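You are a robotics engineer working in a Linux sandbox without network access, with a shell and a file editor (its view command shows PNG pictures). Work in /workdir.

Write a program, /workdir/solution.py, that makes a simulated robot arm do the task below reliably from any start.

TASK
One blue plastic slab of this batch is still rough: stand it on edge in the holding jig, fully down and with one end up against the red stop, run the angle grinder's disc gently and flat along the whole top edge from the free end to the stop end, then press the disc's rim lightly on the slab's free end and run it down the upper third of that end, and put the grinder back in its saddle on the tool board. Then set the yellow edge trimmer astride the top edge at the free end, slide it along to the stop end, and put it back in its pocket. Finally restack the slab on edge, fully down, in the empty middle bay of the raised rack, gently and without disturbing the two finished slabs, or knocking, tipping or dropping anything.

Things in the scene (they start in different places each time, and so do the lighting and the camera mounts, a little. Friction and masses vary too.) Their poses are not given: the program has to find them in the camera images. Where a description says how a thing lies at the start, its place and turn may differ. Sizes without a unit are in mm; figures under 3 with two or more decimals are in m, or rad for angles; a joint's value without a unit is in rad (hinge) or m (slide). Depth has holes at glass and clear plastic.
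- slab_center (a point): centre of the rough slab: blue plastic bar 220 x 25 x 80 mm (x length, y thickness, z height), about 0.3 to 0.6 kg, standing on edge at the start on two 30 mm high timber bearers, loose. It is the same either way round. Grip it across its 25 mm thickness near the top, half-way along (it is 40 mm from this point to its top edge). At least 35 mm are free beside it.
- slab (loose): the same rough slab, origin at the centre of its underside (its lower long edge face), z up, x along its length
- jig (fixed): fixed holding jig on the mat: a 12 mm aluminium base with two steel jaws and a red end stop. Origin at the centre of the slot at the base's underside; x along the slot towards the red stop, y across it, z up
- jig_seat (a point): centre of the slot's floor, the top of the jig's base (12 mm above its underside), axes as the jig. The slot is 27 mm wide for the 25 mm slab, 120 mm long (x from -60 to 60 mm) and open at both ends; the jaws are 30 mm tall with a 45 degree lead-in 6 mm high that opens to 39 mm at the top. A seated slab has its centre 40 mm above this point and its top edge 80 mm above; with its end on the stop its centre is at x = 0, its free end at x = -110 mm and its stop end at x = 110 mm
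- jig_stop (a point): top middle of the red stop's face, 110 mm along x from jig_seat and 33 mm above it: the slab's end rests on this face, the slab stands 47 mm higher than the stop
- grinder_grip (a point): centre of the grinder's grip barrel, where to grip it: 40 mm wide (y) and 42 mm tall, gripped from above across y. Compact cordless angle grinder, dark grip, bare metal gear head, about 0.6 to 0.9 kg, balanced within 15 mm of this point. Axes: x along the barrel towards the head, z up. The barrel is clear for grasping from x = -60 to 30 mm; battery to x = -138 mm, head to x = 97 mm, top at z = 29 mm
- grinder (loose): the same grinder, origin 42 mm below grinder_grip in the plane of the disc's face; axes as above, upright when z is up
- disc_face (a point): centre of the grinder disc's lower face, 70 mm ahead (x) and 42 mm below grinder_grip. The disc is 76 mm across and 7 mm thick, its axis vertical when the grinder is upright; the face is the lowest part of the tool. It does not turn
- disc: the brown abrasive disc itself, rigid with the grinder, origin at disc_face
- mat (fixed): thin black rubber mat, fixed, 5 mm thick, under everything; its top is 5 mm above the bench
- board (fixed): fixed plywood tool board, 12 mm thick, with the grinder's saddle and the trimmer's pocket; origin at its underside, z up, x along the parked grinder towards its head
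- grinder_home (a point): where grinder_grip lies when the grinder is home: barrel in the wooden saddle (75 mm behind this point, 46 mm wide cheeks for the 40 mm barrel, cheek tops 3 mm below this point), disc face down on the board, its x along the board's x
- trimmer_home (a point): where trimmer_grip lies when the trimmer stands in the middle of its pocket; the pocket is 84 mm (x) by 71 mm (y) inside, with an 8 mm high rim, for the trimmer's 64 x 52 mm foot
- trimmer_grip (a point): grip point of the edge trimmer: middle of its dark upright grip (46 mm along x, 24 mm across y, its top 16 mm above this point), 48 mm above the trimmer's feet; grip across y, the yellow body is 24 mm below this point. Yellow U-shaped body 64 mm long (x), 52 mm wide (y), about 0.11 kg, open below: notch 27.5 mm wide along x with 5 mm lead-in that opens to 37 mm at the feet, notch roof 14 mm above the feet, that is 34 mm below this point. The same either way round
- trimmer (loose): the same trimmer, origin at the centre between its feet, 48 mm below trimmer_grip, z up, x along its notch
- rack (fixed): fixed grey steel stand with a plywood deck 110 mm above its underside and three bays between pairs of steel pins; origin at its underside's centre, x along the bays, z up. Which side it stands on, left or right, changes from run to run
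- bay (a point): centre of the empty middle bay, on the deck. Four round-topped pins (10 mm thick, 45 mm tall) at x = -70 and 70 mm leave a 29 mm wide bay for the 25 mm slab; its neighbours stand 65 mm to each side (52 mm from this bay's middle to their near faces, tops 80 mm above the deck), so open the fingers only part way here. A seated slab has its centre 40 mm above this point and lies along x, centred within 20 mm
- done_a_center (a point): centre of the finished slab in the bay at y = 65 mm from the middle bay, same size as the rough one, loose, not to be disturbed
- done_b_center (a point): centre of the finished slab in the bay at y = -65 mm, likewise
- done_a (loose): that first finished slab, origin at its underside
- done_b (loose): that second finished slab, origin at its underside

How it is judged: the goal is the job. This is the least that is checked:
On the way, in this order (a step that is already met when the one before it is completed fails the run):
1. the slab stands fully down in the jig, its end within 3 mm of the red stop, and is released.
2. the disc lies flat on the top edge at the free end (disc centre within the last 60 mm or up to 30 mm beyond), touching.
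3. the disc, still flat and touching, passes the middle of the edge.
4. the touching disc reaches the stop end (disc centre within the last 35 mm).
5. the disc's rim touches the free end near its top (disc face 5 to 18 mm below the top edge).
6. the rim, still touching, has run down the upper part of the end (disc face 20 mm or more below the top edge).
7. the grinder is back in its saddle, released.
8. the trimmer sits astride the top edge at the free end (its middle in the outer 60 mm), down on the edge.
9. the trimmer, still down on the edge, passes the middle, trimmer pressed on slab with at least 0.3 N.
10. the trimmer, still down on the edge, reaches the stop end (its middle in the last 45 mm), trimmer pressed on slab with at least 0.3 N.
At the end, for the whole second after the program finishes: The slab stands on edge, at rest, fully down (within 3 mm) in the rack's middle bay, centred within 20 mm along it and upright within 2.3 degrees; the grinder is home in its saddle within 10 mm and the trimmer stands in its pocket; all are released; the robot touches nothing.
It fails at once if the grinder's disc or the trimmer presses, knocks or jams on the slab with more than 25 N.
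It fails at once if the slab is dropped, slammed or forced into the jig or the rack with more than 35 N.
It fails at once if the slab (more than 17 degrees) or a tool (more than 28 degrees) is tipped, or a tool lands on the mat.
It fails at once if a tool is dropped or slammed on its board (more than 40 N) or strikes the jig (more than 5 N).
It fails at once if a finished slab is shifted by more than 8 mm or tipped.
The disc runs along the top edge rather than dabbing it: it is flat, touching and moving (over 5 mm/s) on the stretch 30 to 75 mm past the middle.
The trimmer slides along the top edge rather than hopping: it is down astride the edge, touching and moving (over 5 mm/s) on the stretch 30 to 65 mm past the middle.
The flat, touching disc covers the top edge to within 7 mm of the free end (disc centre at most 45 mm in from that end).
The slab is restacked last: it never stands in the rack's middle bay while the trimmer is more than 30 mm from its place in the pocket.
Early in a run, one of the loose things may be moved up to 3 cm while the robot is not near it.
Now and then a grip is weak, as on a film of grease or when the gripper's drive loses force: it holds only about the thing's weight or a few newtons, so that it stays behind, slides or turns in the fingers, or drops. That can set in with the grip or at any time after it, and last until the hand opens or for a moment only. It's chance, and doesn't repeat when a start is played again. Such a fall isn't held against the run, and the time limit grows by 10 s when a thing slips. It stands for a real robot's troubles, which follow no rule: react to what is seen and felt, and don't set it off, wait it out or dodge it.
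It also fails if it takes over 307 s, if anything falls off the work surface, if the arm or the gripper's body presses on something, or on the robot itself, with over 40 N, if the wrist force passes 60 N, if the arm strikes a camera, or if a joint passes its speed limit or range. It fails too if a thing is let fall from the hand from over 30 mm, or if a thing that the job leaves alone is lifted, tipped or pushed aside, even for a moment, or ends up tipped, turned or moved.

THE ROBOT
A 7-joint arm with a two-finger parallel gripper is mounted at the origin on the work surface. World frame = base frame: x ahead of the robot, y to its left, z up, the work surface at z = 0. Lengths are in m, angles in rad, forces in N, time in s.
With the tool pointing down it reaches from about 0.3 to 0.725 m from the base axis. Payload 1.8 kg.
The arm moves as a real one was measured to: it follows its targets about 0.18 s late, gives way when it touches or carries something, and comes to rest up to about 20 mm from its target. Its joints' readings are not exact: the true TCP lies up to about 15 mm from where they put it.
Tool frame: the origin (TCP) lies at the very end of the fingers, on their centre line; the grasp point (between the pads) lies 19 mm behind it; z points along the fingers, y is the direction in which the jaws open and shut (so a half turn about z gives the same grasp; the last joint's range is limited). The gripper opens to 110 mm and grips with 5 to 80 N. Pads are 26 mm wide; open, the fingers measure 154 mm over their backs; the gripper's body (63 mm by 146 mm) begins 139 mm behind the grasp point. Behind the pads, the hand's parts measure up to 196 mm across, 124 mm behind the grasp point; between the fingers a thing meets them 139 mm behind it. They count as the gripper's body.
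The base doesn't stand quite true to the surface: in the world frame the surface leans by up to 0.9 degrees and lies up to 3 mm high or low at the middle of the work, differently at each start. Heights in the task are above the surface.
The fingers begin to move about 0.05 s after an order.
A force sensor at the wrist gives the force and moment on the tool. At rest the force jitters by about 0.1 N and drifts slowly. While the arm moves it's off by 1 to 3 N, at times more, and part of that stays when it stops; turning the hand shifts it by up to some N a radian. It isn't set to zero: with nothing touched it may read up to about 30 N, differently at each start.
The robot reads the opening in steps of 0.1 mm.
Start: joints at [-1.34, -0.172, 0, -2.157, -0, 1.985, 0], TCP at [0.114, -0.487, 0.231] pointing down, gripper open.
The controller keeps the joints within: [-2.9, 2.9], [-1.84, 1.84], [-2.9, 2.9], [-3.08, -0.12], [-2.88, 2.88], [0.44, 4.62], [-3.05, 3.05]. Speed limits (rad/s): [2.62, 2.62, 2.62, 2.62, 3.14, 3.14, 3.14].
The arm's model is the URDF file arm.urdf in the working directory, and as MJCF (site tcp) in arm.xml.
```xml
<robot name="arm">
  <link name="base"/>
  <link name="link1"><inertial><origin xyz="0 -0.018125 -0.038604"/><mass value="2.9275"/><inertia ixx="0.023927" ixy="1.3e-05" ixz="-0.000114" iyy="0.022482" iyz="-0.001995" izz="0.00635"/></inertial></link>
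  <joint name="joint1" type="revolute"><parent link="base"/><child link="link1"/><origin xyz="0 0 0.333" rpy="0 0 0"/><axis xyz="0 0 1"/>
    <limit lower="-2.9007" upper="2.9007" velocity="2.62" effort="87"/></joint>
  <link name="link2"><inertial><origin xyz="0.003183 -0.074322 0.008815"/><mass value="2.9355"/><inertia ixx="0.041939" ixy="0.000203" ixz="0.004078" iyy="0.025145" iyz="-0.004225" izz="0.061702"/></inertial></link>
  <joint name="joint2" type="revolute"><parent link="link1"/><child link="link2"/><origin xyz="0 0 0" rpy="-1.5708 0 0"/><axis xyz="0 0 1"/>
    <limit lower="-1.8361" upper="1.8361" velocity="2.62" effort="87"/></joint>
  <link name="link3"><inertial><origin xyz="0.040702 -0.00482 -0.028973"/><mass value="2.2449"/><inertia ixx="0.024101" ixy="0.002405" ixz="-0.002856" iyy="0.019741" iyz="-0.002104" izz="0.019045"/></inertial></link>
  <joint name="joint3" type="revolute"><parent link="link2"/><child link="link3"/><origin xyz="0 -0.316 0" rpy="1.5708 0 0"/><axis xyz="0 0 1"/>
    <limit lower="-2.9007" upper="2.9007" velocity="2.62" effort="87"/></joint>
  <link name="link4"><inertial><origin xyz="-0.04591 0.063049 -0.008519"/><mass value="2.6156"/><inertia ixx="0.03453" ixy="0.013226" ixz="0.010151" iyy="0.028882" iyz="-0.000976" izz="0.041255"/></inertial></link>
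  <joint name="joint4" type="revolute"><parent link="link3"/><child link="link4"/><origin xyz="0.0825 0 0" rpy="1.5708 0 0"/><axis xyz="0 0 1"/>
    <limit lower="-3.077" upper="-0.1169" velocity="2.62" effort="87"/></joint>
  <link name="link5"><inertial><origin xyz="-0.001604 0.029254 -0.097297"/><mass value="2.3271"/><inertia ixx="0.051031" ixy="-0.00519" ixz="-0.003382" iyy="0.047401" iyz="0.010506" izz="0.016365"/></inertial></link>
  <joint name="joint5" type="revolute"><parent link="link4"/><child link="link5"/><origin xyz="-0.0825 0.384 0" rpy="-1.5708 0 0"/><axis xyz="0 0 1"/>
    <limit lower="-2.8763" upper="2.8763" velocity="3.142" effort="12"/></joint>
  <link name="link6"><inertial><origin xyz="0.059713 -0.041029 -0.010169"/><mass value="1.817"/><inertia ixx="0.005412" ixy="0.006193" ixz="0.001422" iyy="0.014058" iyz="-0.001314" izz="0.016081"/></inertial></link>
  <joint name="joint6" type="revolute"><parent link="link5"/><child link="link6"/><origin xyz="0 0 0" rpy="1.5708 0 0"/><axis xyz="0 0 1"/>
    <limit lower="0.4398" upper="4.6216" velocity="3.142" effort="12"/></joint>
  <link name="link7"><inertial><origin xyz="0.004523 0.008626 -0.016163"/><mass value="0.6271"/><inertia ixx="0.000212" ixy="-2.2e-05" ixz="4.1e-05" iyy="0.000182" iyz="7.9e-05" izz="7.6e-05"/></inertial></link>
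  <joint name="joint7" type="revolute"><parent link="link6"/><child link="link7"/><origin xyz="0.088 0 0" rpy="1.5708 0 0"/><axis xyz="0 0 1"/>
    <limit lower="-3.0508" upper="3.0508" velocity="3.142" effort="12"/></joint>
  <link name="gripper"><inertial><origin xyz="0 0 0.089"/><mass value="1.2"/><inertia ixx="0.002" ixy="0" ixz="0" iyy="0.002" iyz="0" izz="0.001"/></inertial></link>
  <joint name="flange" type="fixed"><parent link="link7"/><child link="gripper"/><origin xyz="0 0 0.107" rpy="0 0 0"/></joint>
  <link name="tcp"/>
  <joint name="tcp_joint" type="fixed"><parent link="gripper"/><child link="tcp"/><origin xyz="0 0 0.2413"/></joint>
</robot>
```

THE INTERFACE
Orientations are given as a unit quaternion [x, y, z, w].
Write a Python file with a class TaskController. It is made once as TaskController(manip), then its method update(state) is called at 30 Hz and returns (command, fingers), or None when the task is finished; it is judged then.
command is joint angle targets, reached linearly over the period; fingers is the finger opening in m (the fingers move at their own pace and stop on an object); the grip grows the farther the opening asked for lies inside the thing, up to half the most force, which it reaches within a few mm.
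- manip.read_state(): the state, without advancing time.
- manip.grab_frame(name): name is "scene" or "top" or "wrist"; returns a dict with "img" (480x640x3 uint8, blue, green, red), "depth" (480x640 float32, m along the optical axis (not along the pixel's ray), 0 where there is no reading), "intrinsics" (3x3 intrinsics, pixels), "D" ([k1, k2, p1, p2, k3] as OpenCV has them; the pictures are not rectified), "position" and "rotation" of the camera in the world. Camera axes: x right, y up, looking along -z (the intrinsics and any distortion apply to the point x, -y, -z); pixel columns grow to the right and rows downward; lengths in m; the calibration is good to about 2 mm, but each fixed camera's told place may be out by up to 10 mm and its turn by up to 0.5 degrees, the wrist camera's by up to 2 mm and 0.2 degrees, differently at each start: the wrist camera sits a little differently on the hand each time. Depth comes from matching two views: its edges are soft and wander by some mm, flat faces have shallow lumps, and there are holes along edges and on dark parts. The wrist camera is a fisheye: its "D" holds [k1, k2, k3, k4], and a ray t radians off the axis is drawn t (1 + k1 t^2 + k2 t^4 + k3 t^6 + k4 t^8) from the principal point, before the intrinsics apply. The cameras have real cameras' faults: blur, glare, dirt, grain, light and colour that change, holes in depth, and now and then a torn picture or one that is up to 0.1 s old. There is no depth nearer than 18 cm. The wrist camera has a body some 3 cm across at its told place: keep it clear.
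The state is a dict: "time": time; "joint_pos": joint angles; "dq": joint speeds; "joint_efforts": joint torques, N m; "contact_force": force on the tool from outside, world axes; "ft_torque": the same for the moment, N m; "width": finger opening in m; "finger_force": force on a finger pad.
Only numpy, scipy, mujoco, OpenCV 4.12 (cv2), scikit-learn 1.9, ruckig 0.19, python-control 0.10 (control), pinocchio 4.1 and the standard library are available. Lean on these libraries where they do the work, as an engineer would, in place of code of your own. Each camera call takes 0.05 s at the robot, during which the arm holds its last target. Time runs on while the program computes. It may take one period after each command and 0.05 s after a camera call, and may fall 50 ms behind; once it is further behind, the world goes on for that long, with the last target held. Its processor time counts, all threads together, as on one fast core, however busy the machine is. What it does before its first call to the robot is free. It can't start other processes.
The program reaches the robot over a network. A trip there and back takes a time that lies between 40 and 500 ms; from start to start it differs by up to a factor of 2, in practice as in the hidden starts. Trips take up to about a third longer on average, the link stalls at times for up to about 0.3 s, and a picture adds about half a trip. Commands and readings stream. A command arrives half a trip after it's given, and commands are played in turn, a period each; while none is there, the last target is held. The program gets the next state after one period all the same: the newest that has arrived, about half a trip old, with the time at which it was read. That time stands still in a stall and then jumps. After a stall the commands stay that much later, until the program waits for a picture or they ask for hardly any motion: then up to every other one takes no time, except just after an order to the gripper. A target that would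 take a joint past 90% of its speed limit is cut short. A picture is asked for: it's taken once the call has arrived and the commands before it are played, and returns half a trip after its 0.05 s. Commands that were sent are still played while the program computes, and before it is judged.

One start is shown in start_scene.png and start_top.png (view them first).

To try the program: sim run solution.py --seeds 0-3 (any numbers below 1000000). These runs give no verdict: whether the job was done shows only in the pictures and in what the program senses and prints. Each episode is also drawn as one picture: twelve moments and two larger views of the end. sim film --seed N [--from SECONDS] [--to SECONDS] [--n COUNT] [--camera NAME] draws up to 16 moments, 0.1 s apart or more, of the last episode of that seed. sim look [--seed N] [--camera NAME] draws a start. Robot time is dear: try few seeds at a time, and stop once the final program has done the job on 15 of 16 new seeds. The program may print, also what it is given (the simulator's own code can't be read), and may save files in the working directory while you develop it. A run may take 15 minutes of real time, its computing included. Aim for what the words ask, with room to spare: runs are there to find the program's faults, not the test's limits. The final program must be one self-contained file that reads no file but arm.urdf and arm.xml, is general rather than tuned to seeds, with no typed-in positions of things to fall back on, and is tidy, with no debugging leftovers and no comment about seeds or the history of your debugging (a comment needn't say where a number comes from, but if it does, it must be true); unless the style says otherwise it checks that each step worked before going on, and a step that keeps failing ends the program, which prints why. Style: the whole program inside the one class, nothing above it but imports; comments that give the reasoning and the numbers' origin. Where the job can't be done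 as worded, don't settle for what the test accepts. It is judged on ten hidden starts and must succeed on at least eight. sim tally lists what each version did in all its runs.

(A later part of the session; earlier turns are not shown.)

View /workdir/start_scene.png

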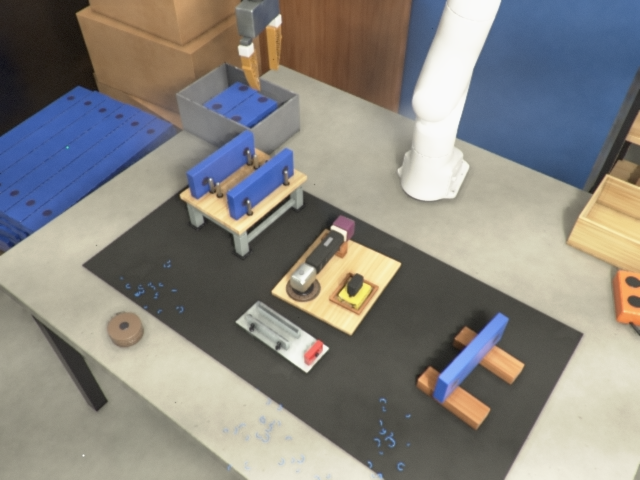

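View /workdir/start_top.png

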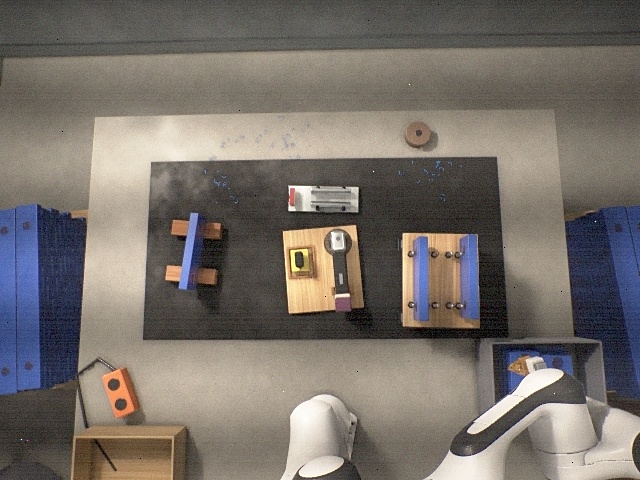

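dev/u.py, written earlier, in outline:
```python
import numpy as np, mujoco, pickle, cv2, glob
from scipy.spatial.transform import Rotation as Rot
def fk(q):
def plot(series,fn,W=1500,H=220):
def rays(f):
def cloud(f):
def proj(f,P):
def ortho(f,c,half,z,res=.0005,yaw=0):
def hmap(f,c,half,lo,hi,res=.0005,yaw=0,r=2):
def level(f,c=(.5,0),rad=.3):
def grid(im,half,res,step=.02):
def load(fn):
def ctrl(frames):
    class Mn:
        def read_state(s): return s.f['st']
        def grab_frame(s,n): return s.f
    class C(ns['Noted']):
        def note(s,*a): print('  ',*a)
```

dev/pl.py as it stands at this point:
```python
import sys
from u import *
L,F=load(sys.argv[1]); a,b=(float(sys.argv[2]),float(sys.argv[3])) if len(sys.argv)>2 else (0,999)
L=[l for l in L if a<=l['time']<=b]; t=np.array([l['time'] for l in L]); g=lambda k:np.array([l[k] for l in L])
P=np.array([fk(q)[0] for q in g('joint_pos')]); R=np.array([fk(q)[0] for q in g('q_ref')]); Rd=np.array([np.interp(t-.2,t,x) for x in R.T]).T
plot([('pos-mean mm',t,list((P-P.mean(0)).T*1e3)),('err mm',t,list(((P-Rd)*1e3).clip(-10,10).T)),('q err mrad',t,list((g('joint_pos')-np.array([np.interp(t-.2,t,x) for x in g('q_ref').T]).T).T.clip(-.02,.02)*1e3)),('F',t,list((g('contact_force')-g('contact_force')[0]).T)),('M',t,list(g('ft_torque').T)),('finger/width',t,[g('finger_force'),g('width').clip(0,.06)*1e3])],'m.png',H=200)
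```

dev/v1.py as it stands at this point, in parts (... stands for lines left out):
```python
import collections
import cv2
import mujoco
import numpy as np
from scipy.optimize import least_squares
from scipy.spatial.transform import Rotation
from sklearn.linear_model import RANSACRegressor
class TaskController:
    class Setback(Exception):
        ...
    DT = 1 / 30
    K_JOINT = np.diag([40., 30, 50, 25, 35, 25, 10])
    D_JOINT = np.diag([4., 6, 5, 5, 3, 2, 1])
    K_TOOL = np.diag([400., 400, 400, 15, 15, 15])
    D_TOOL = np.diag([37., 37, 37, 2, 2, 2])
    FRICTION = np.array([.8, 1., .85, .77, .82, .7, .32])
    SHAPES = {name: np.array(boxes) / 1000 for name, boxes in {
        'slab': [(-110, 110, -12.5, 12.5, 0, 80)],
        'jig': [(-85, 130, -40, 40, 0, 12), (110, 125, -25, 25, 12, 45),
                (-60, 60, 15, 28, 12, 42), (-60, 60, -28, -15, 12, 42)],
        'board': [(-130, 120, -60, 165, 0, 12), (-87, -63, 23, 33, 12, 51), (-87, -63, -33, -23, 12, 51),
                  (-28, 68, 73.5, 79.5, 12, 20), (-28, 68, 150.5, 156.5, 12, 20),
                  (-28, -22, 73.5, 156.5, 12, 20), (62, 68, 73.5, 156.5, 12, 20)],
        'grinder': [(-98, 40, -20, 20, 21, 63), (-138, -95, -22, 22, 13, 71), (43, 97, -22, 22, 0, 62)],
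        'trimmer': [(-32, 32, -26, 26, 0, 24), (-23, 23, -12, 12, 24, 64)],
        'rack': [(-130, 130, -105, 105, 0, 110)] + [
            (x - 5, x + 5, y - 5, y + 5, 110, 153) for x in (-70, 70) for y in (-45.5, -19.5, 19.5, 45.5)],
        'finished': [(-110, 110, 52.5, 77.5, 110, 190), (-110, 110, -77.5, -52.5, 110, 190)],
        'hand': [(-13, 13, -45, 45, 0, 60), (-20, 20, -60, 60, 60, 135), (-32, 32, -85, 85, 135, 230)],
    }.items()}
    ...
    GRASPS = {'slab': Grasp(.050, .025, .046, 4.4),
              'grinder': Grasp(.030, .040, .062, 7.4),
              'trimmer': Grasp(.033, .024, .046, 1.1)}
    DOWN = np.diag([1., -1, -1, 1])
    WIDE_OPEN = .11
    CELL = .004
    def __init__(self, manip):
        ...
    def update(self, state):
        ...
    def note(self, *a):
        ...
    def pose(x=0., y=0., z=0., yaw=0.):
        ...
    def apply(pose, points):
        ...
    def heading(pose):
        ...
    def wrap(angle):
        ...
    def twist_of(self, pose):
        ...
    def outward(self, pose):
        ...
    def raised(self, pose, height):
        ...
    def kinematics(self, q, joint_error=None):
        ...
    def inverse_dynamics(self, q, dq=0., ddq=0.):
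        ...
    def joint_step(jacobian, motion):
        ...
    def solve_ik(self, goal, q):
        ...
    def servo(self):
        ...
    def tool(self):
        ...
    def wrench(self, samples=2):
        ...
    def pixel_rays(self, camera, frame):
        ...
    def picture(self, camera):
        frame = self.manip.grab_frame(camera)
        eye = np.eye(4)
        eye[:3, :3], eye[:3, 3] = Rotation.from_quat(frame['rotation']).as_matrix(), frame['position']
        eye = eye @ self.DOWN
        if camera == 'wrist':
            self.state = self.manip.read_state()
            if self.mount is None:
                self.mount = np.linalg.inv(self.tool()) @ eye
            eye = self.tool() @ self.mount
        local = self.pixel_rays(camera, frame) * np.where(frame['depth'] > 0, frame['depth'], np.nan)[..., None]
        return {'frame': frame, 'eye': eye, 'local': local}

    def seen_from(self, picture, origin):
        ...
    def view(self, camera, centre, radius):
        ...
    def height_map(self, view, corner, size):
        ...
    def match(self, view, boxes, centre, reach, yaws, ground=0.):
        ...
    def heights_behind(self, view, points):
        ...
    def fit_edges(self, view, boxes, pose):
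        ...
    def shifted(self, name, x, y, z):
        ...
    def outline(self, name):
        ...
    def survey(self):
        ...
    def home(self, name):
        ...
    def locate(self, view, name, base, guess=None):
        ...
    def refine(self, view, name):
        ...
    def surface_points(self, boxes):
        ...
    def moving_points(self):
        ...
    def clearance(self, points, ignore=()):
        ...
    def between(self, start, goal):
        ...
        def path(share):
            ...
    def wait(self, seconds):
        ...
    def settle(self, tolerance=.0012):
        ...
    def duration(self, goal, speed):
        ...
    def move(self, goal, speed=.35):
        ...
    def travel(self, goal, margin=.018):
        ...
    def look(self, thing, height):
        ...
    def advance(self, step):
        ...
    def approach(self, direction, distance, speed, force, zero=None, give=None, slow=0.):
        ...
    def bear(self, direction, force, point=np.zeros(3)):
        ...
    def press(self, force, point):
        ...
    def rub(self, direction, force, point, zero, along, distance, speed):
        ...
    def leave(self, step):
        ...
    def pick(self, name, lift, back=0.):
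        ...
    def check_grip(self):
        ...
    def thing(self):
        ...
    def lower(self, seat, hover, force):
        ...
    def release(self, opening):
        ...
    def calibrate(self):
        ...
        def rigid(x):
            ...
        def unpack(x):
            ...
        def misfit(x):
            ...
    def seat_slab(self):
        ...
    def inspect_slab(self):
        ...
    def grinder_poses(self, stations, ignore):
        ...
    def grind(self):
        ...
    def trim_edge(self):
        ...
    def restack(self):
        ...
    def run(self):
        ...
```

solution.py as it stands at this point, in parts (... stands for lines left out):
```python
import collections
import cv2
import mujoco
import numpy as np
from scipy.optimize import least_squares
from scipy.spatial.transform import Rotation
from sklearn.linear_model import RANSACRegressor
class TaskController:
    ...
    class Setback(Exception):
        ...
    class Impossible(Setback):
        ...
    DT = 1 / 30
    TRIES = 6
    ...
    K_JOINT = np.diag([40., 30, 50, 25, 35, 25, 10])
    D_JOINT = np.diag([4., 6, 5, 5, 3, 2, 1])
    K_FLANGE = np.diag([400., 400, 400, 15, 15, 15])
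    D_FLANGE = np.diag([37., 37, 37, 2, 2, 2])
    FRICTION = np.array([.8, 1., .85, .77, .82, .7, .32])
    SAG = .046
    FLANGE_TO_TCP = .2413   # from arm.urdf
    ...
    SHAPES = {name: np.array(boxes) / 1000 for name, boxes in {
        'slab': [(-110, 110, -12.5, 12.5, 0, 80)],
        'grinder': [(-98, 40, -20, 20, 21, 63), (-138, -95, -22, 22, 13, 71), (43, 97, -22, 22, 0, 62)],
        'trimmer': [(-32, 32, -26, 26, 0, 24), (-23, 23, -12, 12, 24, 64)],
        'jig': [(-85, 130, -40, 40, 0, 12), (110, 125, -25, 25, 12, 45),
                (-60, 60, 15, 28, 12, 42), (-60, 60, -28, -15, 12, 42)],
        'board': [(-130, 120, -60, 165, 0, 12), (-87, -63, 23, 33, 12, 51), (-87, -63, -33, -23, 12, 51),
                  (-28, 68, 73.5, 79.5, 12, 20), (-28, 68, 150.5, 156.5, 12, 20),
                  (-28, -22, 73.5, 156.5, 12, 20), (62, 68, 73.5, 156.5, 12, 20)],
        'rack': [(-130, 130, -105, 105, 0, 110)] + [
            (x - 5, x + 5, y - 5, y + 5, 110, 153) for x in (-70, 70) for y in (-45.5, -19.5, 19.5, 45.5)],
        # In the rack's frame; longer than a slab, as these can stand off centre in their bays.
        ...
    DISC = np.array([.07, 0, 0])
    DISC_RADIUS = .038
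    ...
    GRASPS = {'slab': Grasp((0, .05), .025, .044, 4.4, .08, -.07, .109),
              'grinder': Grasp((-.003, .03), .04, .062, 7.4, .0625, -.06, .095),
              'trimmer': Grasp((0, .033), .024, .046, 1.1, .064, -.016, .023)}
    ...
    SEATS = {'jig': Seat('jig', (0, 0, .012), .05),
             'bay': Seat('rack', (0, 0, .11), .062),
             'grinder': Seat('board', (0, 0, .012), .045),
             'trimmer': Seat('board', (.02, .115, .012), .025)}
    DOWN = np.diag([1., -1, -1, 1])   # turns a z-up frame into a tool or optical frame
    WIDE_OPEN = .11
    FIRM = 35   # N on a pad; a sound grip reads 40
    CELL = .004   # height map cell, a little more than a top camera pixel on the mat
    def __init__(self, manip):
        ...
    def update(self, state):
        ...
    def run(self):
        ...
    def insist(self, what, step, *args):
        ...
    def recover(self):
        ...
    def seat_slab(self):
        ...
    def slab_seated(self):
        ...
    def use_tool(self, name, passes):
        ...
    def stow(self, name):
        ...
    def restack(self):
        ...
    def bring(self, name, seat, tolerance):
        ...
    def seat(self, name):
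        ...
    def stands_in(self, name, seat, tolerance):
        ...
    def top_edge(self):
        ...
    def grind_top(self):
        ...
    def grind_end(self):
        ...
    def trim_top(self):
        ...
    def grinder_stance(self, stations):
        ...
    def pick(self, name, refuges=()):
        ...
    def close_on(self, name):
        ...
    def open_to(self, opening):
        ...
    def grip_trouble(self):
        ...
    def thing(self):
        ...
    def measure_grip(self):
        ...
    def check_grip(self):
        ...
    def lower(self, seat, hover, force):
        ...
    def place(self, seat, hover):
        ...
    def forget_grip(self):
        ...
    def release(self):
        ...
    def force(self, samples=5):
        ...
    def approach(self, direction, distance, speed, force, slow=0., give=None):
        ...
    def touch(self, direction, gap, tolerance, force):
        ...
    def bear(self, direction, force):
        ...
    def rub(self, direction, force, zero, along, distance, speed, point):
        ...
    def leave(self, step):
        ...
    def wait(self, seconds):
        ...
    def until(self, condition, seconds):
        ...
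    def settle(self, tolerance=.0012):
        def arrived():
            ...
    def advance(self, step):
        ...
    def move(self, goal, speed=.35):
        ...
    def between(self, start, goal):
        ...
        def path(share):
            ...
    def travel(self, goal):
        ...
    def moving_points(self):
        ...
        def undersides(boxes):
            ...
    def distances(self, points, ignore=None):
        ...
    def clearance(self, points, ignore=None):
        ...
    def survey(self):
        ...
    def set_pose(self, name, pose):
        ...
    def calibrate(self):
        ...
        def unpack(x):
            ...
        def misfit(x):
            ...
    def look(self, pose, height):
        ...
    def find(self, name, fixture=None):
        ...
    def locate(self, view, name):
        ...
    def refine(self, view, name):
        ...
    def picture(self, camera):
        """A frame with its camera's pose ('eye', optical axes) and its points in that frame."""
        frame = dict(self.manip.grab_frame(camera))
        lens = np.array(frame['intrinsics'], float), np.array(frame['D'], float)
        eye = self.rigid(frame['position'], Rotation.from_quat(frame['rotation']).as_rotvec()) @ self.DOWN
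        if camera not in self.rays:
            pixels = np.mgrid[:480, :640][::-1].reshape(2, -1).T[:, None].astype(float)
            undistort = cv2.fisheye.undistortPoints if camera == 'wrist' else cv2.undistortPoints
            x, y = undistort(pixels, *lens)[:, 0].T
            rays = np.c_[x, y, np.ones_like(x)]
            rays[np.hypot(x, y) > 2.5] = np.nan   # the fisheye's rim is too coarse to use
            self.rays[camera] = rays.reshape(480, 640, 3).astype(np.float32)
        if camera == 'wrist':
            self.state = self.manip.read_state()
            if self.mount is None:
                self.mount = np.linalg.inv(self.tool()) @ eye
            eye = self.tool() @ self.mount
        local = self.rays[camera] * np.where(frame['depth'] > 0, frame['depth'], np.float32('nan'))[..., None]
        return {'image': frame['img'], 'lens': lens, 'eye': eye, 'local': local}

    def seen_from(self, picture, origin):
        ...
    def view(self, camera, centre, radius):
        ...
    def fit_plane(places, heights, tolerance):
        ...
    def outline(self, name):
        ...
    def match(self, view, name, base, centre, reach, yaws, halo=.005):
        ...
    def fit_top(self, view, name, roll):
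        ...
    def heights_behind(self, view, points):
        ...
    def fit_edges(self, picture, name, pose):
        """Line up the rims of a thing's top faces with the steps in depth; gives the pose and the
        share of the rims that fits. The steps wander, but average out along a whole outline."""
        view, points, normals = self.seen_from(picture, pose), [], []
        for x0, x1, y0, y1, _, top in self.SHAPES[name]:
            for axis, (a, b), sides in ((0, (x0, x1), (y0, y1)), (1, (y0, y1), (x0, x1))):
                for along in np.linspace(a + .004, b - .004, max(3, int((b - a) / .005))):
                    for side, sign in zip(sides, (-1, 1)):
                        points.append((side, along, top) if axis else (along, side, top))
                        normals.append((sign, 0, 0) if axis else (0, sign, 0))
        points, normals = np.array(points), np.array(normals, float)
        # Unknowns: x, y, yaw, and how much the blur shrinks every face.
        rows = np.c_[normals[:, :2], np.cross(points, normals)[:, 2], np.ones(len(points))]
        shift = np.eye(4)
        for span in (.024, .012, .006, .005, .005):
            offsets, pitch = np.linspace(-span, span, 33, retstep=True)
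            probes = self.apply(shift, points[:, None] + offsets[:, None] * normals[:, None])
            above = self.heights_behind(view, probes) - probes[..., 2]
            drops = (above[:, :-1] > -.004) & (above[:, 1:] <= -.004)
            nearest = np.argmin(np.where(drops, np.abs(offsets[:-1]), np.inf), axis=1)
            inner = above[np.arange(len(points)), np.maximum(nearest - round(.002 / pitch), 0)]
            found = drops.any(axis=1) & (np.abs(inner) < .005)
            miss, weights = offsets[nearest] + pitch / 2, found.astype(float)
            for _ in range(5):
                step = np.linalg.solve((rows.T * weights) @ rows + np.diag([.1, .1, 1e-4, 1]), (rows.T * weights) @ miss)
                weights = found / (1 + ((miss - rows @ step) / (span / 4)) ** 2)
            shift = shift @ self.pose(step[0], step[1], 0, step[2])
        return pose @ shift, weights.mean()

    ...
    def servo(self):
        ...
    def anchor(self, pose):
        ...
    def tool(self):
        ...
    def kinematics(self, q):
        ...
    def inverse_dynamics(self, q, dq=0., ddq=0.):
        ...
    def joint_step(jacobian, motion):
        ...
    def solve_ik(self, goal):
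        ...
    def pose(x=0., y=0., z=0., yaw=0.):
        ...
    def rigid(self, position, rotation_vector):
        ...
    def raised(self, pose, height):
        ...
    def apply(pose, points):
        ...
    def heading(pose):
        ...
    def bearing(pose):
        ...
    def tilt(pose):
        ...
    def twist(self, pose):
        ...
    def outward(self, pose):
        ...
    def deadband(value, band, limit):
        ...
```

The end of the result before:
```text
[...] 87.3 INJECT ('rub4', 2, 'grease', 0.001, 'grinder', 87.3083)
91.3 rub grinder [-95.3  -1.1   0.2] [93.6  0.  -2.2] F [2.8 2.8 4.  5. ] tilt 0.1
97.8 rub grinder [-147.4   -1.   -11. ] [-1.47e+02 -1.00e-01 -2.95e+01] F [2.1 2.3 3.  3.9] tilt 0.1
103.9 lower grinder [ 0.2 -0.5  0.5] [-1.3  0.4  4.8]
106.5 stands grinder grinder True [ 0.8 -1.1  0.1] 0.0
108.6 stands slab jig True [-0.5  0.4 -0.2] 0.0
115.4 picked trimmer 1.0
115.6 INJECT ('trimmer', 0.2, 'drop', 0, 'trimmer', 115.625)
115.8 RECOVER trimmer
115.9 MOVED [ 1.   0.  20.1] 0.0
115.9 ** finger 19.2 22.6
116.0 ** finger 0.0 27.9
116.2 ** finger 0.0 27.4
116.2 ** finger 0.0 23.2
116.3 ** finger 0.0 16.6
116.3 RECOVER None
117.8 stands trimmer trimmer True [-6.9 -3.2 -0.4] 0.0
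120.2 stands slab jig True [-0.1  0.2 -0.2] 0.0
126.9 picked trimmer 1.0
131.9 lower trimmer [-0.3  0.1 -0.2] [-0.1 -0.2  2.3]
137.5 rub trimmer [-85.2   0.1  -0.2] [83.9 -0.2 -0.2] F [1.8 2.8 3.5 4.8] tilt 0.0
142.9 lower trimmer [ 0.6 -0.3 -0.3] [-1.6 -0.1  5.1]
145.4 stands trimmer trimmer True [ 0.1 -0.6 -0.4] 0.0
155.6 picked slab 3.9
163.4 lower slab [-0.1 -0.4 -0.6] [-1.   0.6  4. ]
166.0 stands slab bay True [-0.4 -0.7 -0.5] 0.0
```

```bash
cd /workdir; grep -e '^1[6-9]' -e '^2[0-9]' -e '^3[0-5]' data/r_1799218878559.txt | cut -c1-150| grep -v '^1[0-9][0-9]'; cat > dev/a14.py <<'E'
from u import *
L,F=load('r_1799218878559'); H=[f for f in F if 19<f['st']['time']<25.5]; print(len(H))
def dv(f,lo,hi): 
    a=cv2.applyColorMap(np.clip((f['depth']-lo)/(hi-lo)*255,0,255).astype(np.uint8),cv2.COLORMAP_TURBO); a[f['depth']==0]=0; return a
cv2.imwrite('m2.png',np.hstack([cv2.resize(np.vstack([h['img'][130:350,220:380],dv(h,.17,.36)[130:350,220:380]]),None,fx=2.5,fy=2.5,interpolation=0) for h in H]))
E
python dev/a14.py
```

View /workdir/m2.png

```text
16.8   match jig 0.9 [638.3  62.7  12.5] 0
16.8   edges jig 0.62 [640.4  63.   12.5] 94.4
20.3   match slab 0.71 [456.1 411.5  42.6] 0.034
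20.3   top slab look (array([ 0. ,  0. , -4.7]), np.float64(0.0), 'raw', array([-0. ,  0.5], dtype=float32))
20.3   edges slab 0.62 [455.6 409.9  37.9] -13.6
24.5   top slab hand (array([ 0. ,  0. , -0.2]), np.float64(0.0), 'raw', array([-0.], dtype=float32))
24.5 MOVED [7.5 0.  0.2] 0.0
24.5 RECOVER slab
24.6   top slab hand (array([0., 0., 0.]), np.float64(0.0), 'raw', array([-0.], dtype=float32))
26.6   top slab hand (array([ 0.,  0., -0.]), np.float64(0.0), 'raw', array([-0.], dtype=float32))
28.4 lower slab [ 0.6 -0.4 -0.3] [-1.5 -1.2  7.4]
30.9   match slab 0.72 [460.1 409.3  37.6] 0.03
30.9   top slab look (array([0. , 0. , 0.1]), np.float64(0.0), 'raw', array([-0. , -0.4], dtype=float32))
30.9   edges slab 0.64 [457.2 408.8  37.7] -13.7
35.1   top slab hand (array([0., 0., 0.]), np.float64(0.0), 'raw', array([0.], dtype=float32))
35.1 picked slab 4.2
3
```

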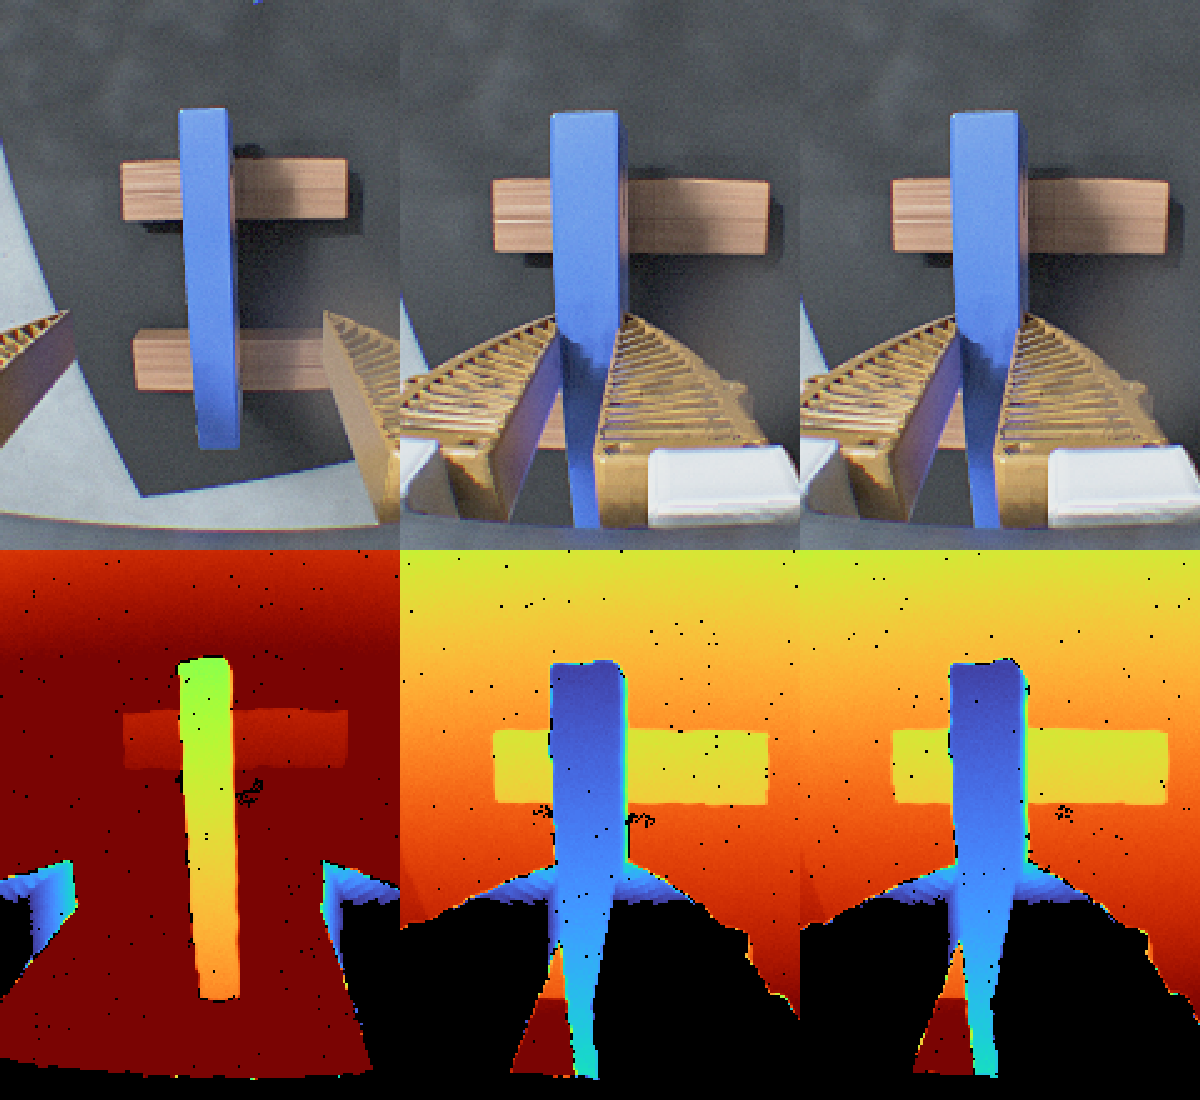

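```bash
cd /workdir; cat > dev/a15.py <<'E'
from u import *
L,F=load('r_1799218878559'); c=ctrl(F)
for f in F:
    if not 19<f['st']['time']<36: continue
    c.use(f); p=c.picture('wrist'); fr=c.pose(.4556,.4099,.0379,np.radians(-13.6)); P=c.seen_from(p,fr)['points'].reshape(-1,3); k=(abs(P[:,1])<.008)&(P[:,2]>.074)&(P[:,2]<.1)
    print(f['st']['time'],f['held'],P[k,0].min().round(4),P[k,0].max().round(4),(np.linalg.inv(fr)@c.tool())[:3,3],None if f['grip'] is None else f['grip'][:3,3], f['position']-c.kinematics(f['st']['joint_pos'])[0][:3,3])
E
python dev/a15.py; python dev/pl.py r_1799218878559 19 26
```

View /workdir/m.png

```text
20.2667 None -0.1177 0.103 [-0.0107  0.001   0.1342] None [ 0.0659 -0.0454  0.223 ]
24.4583 slab -0.0991 0.1046 [ 0.0014 -0.0001  0.0646] [0.0005 0.     0.0513] [ 0.0654 -0.0429  0.224 ]
24.6167 slab -0.098 0.1043 [ 0.0012 -0.0003  0.0644] [0.008  0.     0.0515] [ 0.0654 -0.0429  0.2238]
26.6167 slab -0.0912 0.1125 [ 0.0089 -0.001   0.0653] [0.008  0.     0.0515] [ 0.0654 -0.0428  0.2237]
30.95 None -0.1084 0.1106 [-0.0117 -0.0028  0.1294] [0.008  0.     0.0515] [ 0.0658 -0.0424  0.2238]
35.0667 slab -0.0961 0.1132 [ 0.0033 -0.0009  0.0637] [0.0006 0.     0.0508] [ 0.0654 -0.043   0.224 ]
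```

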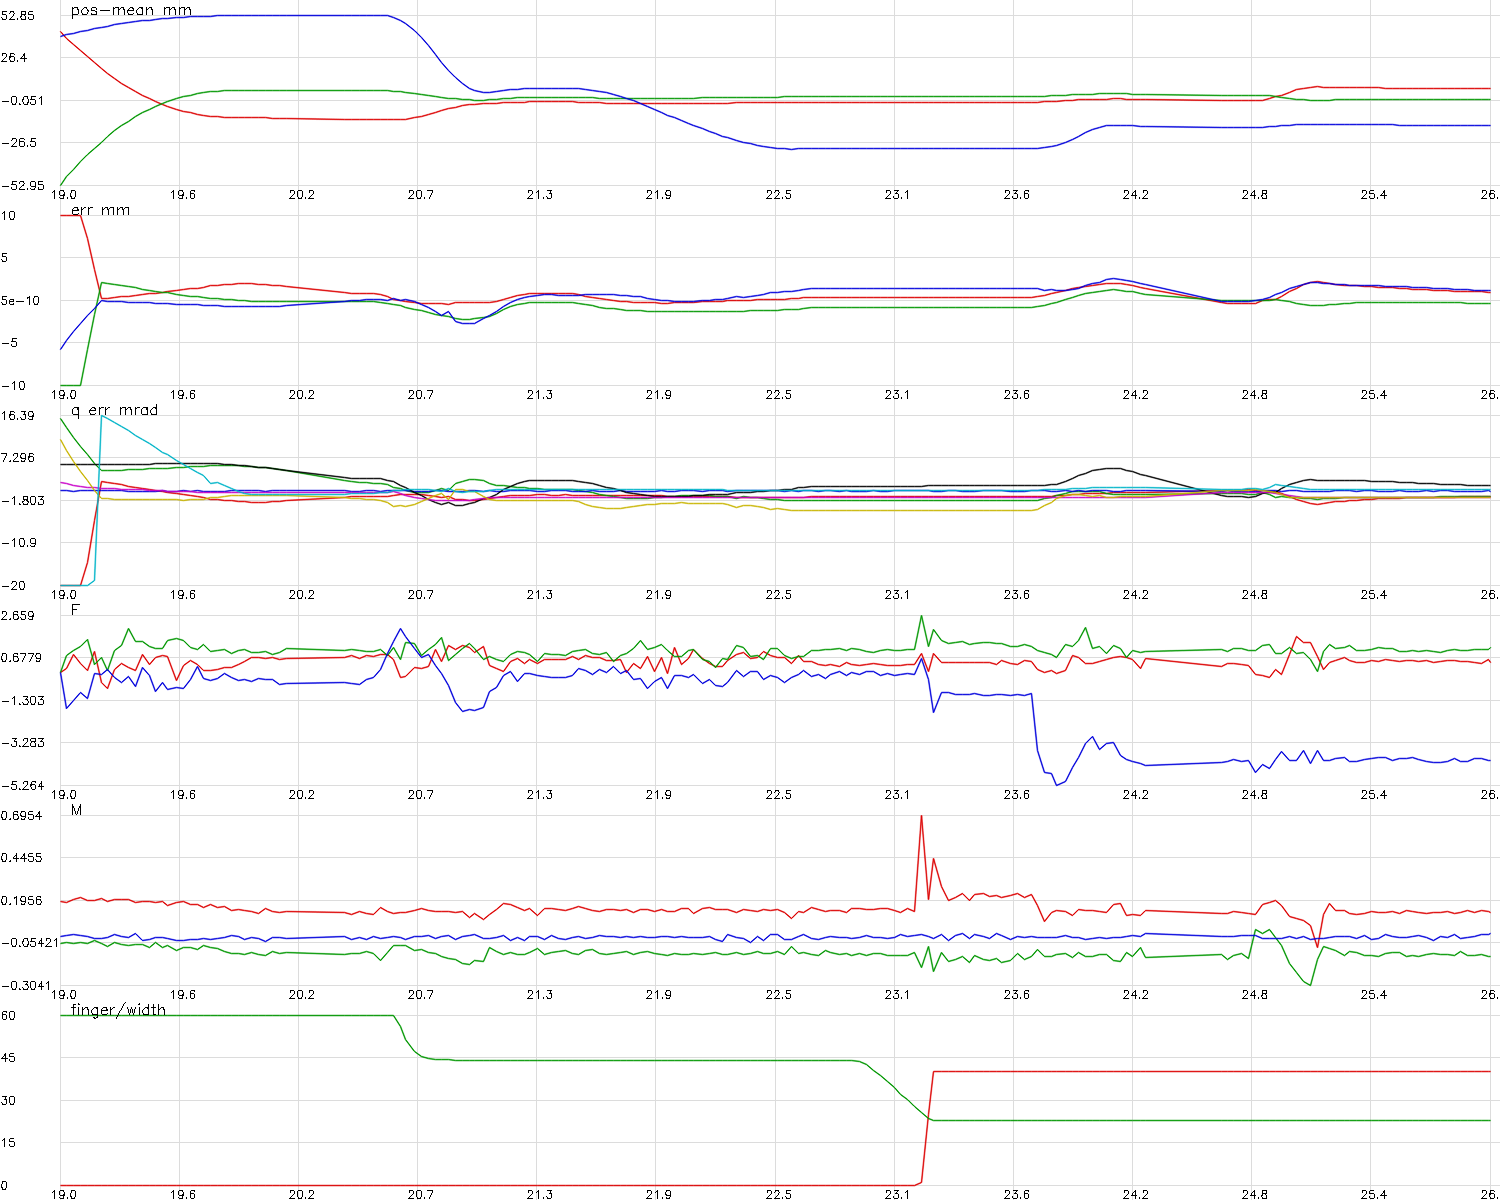

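```bash
cd /workdir; cat > dev/t5.py <<'E'
from u import *
import re,collections
runs=sorted({re.search(r'r_\d+',f).group() for f in glob.glob('data/r_17992179*.pkl')+glob.glob('data/r_1799218*.pkl')})
S=collections.defaultdict(list)
for r in runs:
    L,F=load(r); c=ctrl(F); c.note=lambda *a:None
    for f in F:
        if f['name']!='wrist' or f['cal'][0][1]==0 or f['held']: continue
        c.use(f); p=c.tool()[:2,3]; n=min(c.GRASPS,key=lambda n:np.linalg.norm(c.poses[n][:2,3]-p))
        if np.linalg.norm(c.poses[n][:2,3]-p)>.04: continue
        v=c.view('wrist',p,.3); sh=[]; fe=c.fit_edges
        try: c.locate(v,n)
        except c.Setback as e: print(r,f['st']['time'],e); continue
        P=c.seen_from(v,c.poses[n])['points'].reshape(-1,3); top=c.GRASPS[n].top; k=(abs(P[:,1])<.008)&(abs(P[:,2]-top)<.004)&(abs(P[:,0])<(.13 if n!='trimmer' else .04))
        S[n+' front'].append(np.percentile(P[k,0],99.5)*1e3); S[n+' share'].append(c.fit_edges(v,n,c.poses[n])[1])
        if n=='slab' and c.stands_in(n,'jig',(.005,.01,.01)): c.refine(v,'jig'); S['jig x'].append((np.linalg.inv(c.seat('jig'))@c.poses[n])[0,3]*1e3)
for k,v in sorted(S.items()): print(k,len(v),np.mean(v).round(2),np.std(v).round(2),np.min(v).round(2),np.max(v).round(2))
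E
python dev/t5.py > dev/before.txt &
sleep 100; wait; cat dev/before.txt
python - <<'E'
exec(open('dev/ed.py').read())
rep("""        local = self.rays[camera] * np.where(frame['depth'] > 0, frame['depth'], np.float32('nan'))[..., None]
""","""        # Thin holes, which tend to run along edges, are closed from their neighbours.
        depth = np.where(frame['depth'] > 0, frame['depth'], cv2.dilate(frame['depth'], np.ones((3, 3))))
        local = self.rays[camera] * np.where(depth > 0, depth, np.float32('nan'))[..., None]
""")
rep("max(3, int((b - a) / .005))","max(5, int((b - a) / .005))")
rep("frame = dict(self.manip.grab_frame(camera))","frame = self.manip.grab_frame(camera)")
save()
E
python dev/t5.py
```

```text
r_1799218877580 54.575 the grinder is not where it was thought to be
grinder front 40 93.35 5.95 88.73 129.25
grinder share 40 0.46 0.04 0.23 0.52
jig x 63 0.4 1.06 -4.27 2.8
slab front 88 107.84 1.03 101.37 109.29
slab share 88 0.72 0.05 0.56 0.84
trimmer front 22 20.72 0.3 20.12 21.25
trimmer share 22 0.69 0.04 0.58 0.73
r_1799218877580 54.575 the grinder is not where it was thought to be
grinder front 40 92.63 4.18 88.62 117.33
grinder share 40 0.49 0.02 0.45 0.54
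jig x 63 0.43 0.88 -4.1 1.6
slab front 88 107.74 0.71 106.07 109.06
slab share 88 0.84 0.02 0.79 0.9
trimmer front 22 20.63 0.3 20.01 21.24
trimmer share 22 0.71 0.03 0.65 0.75
```

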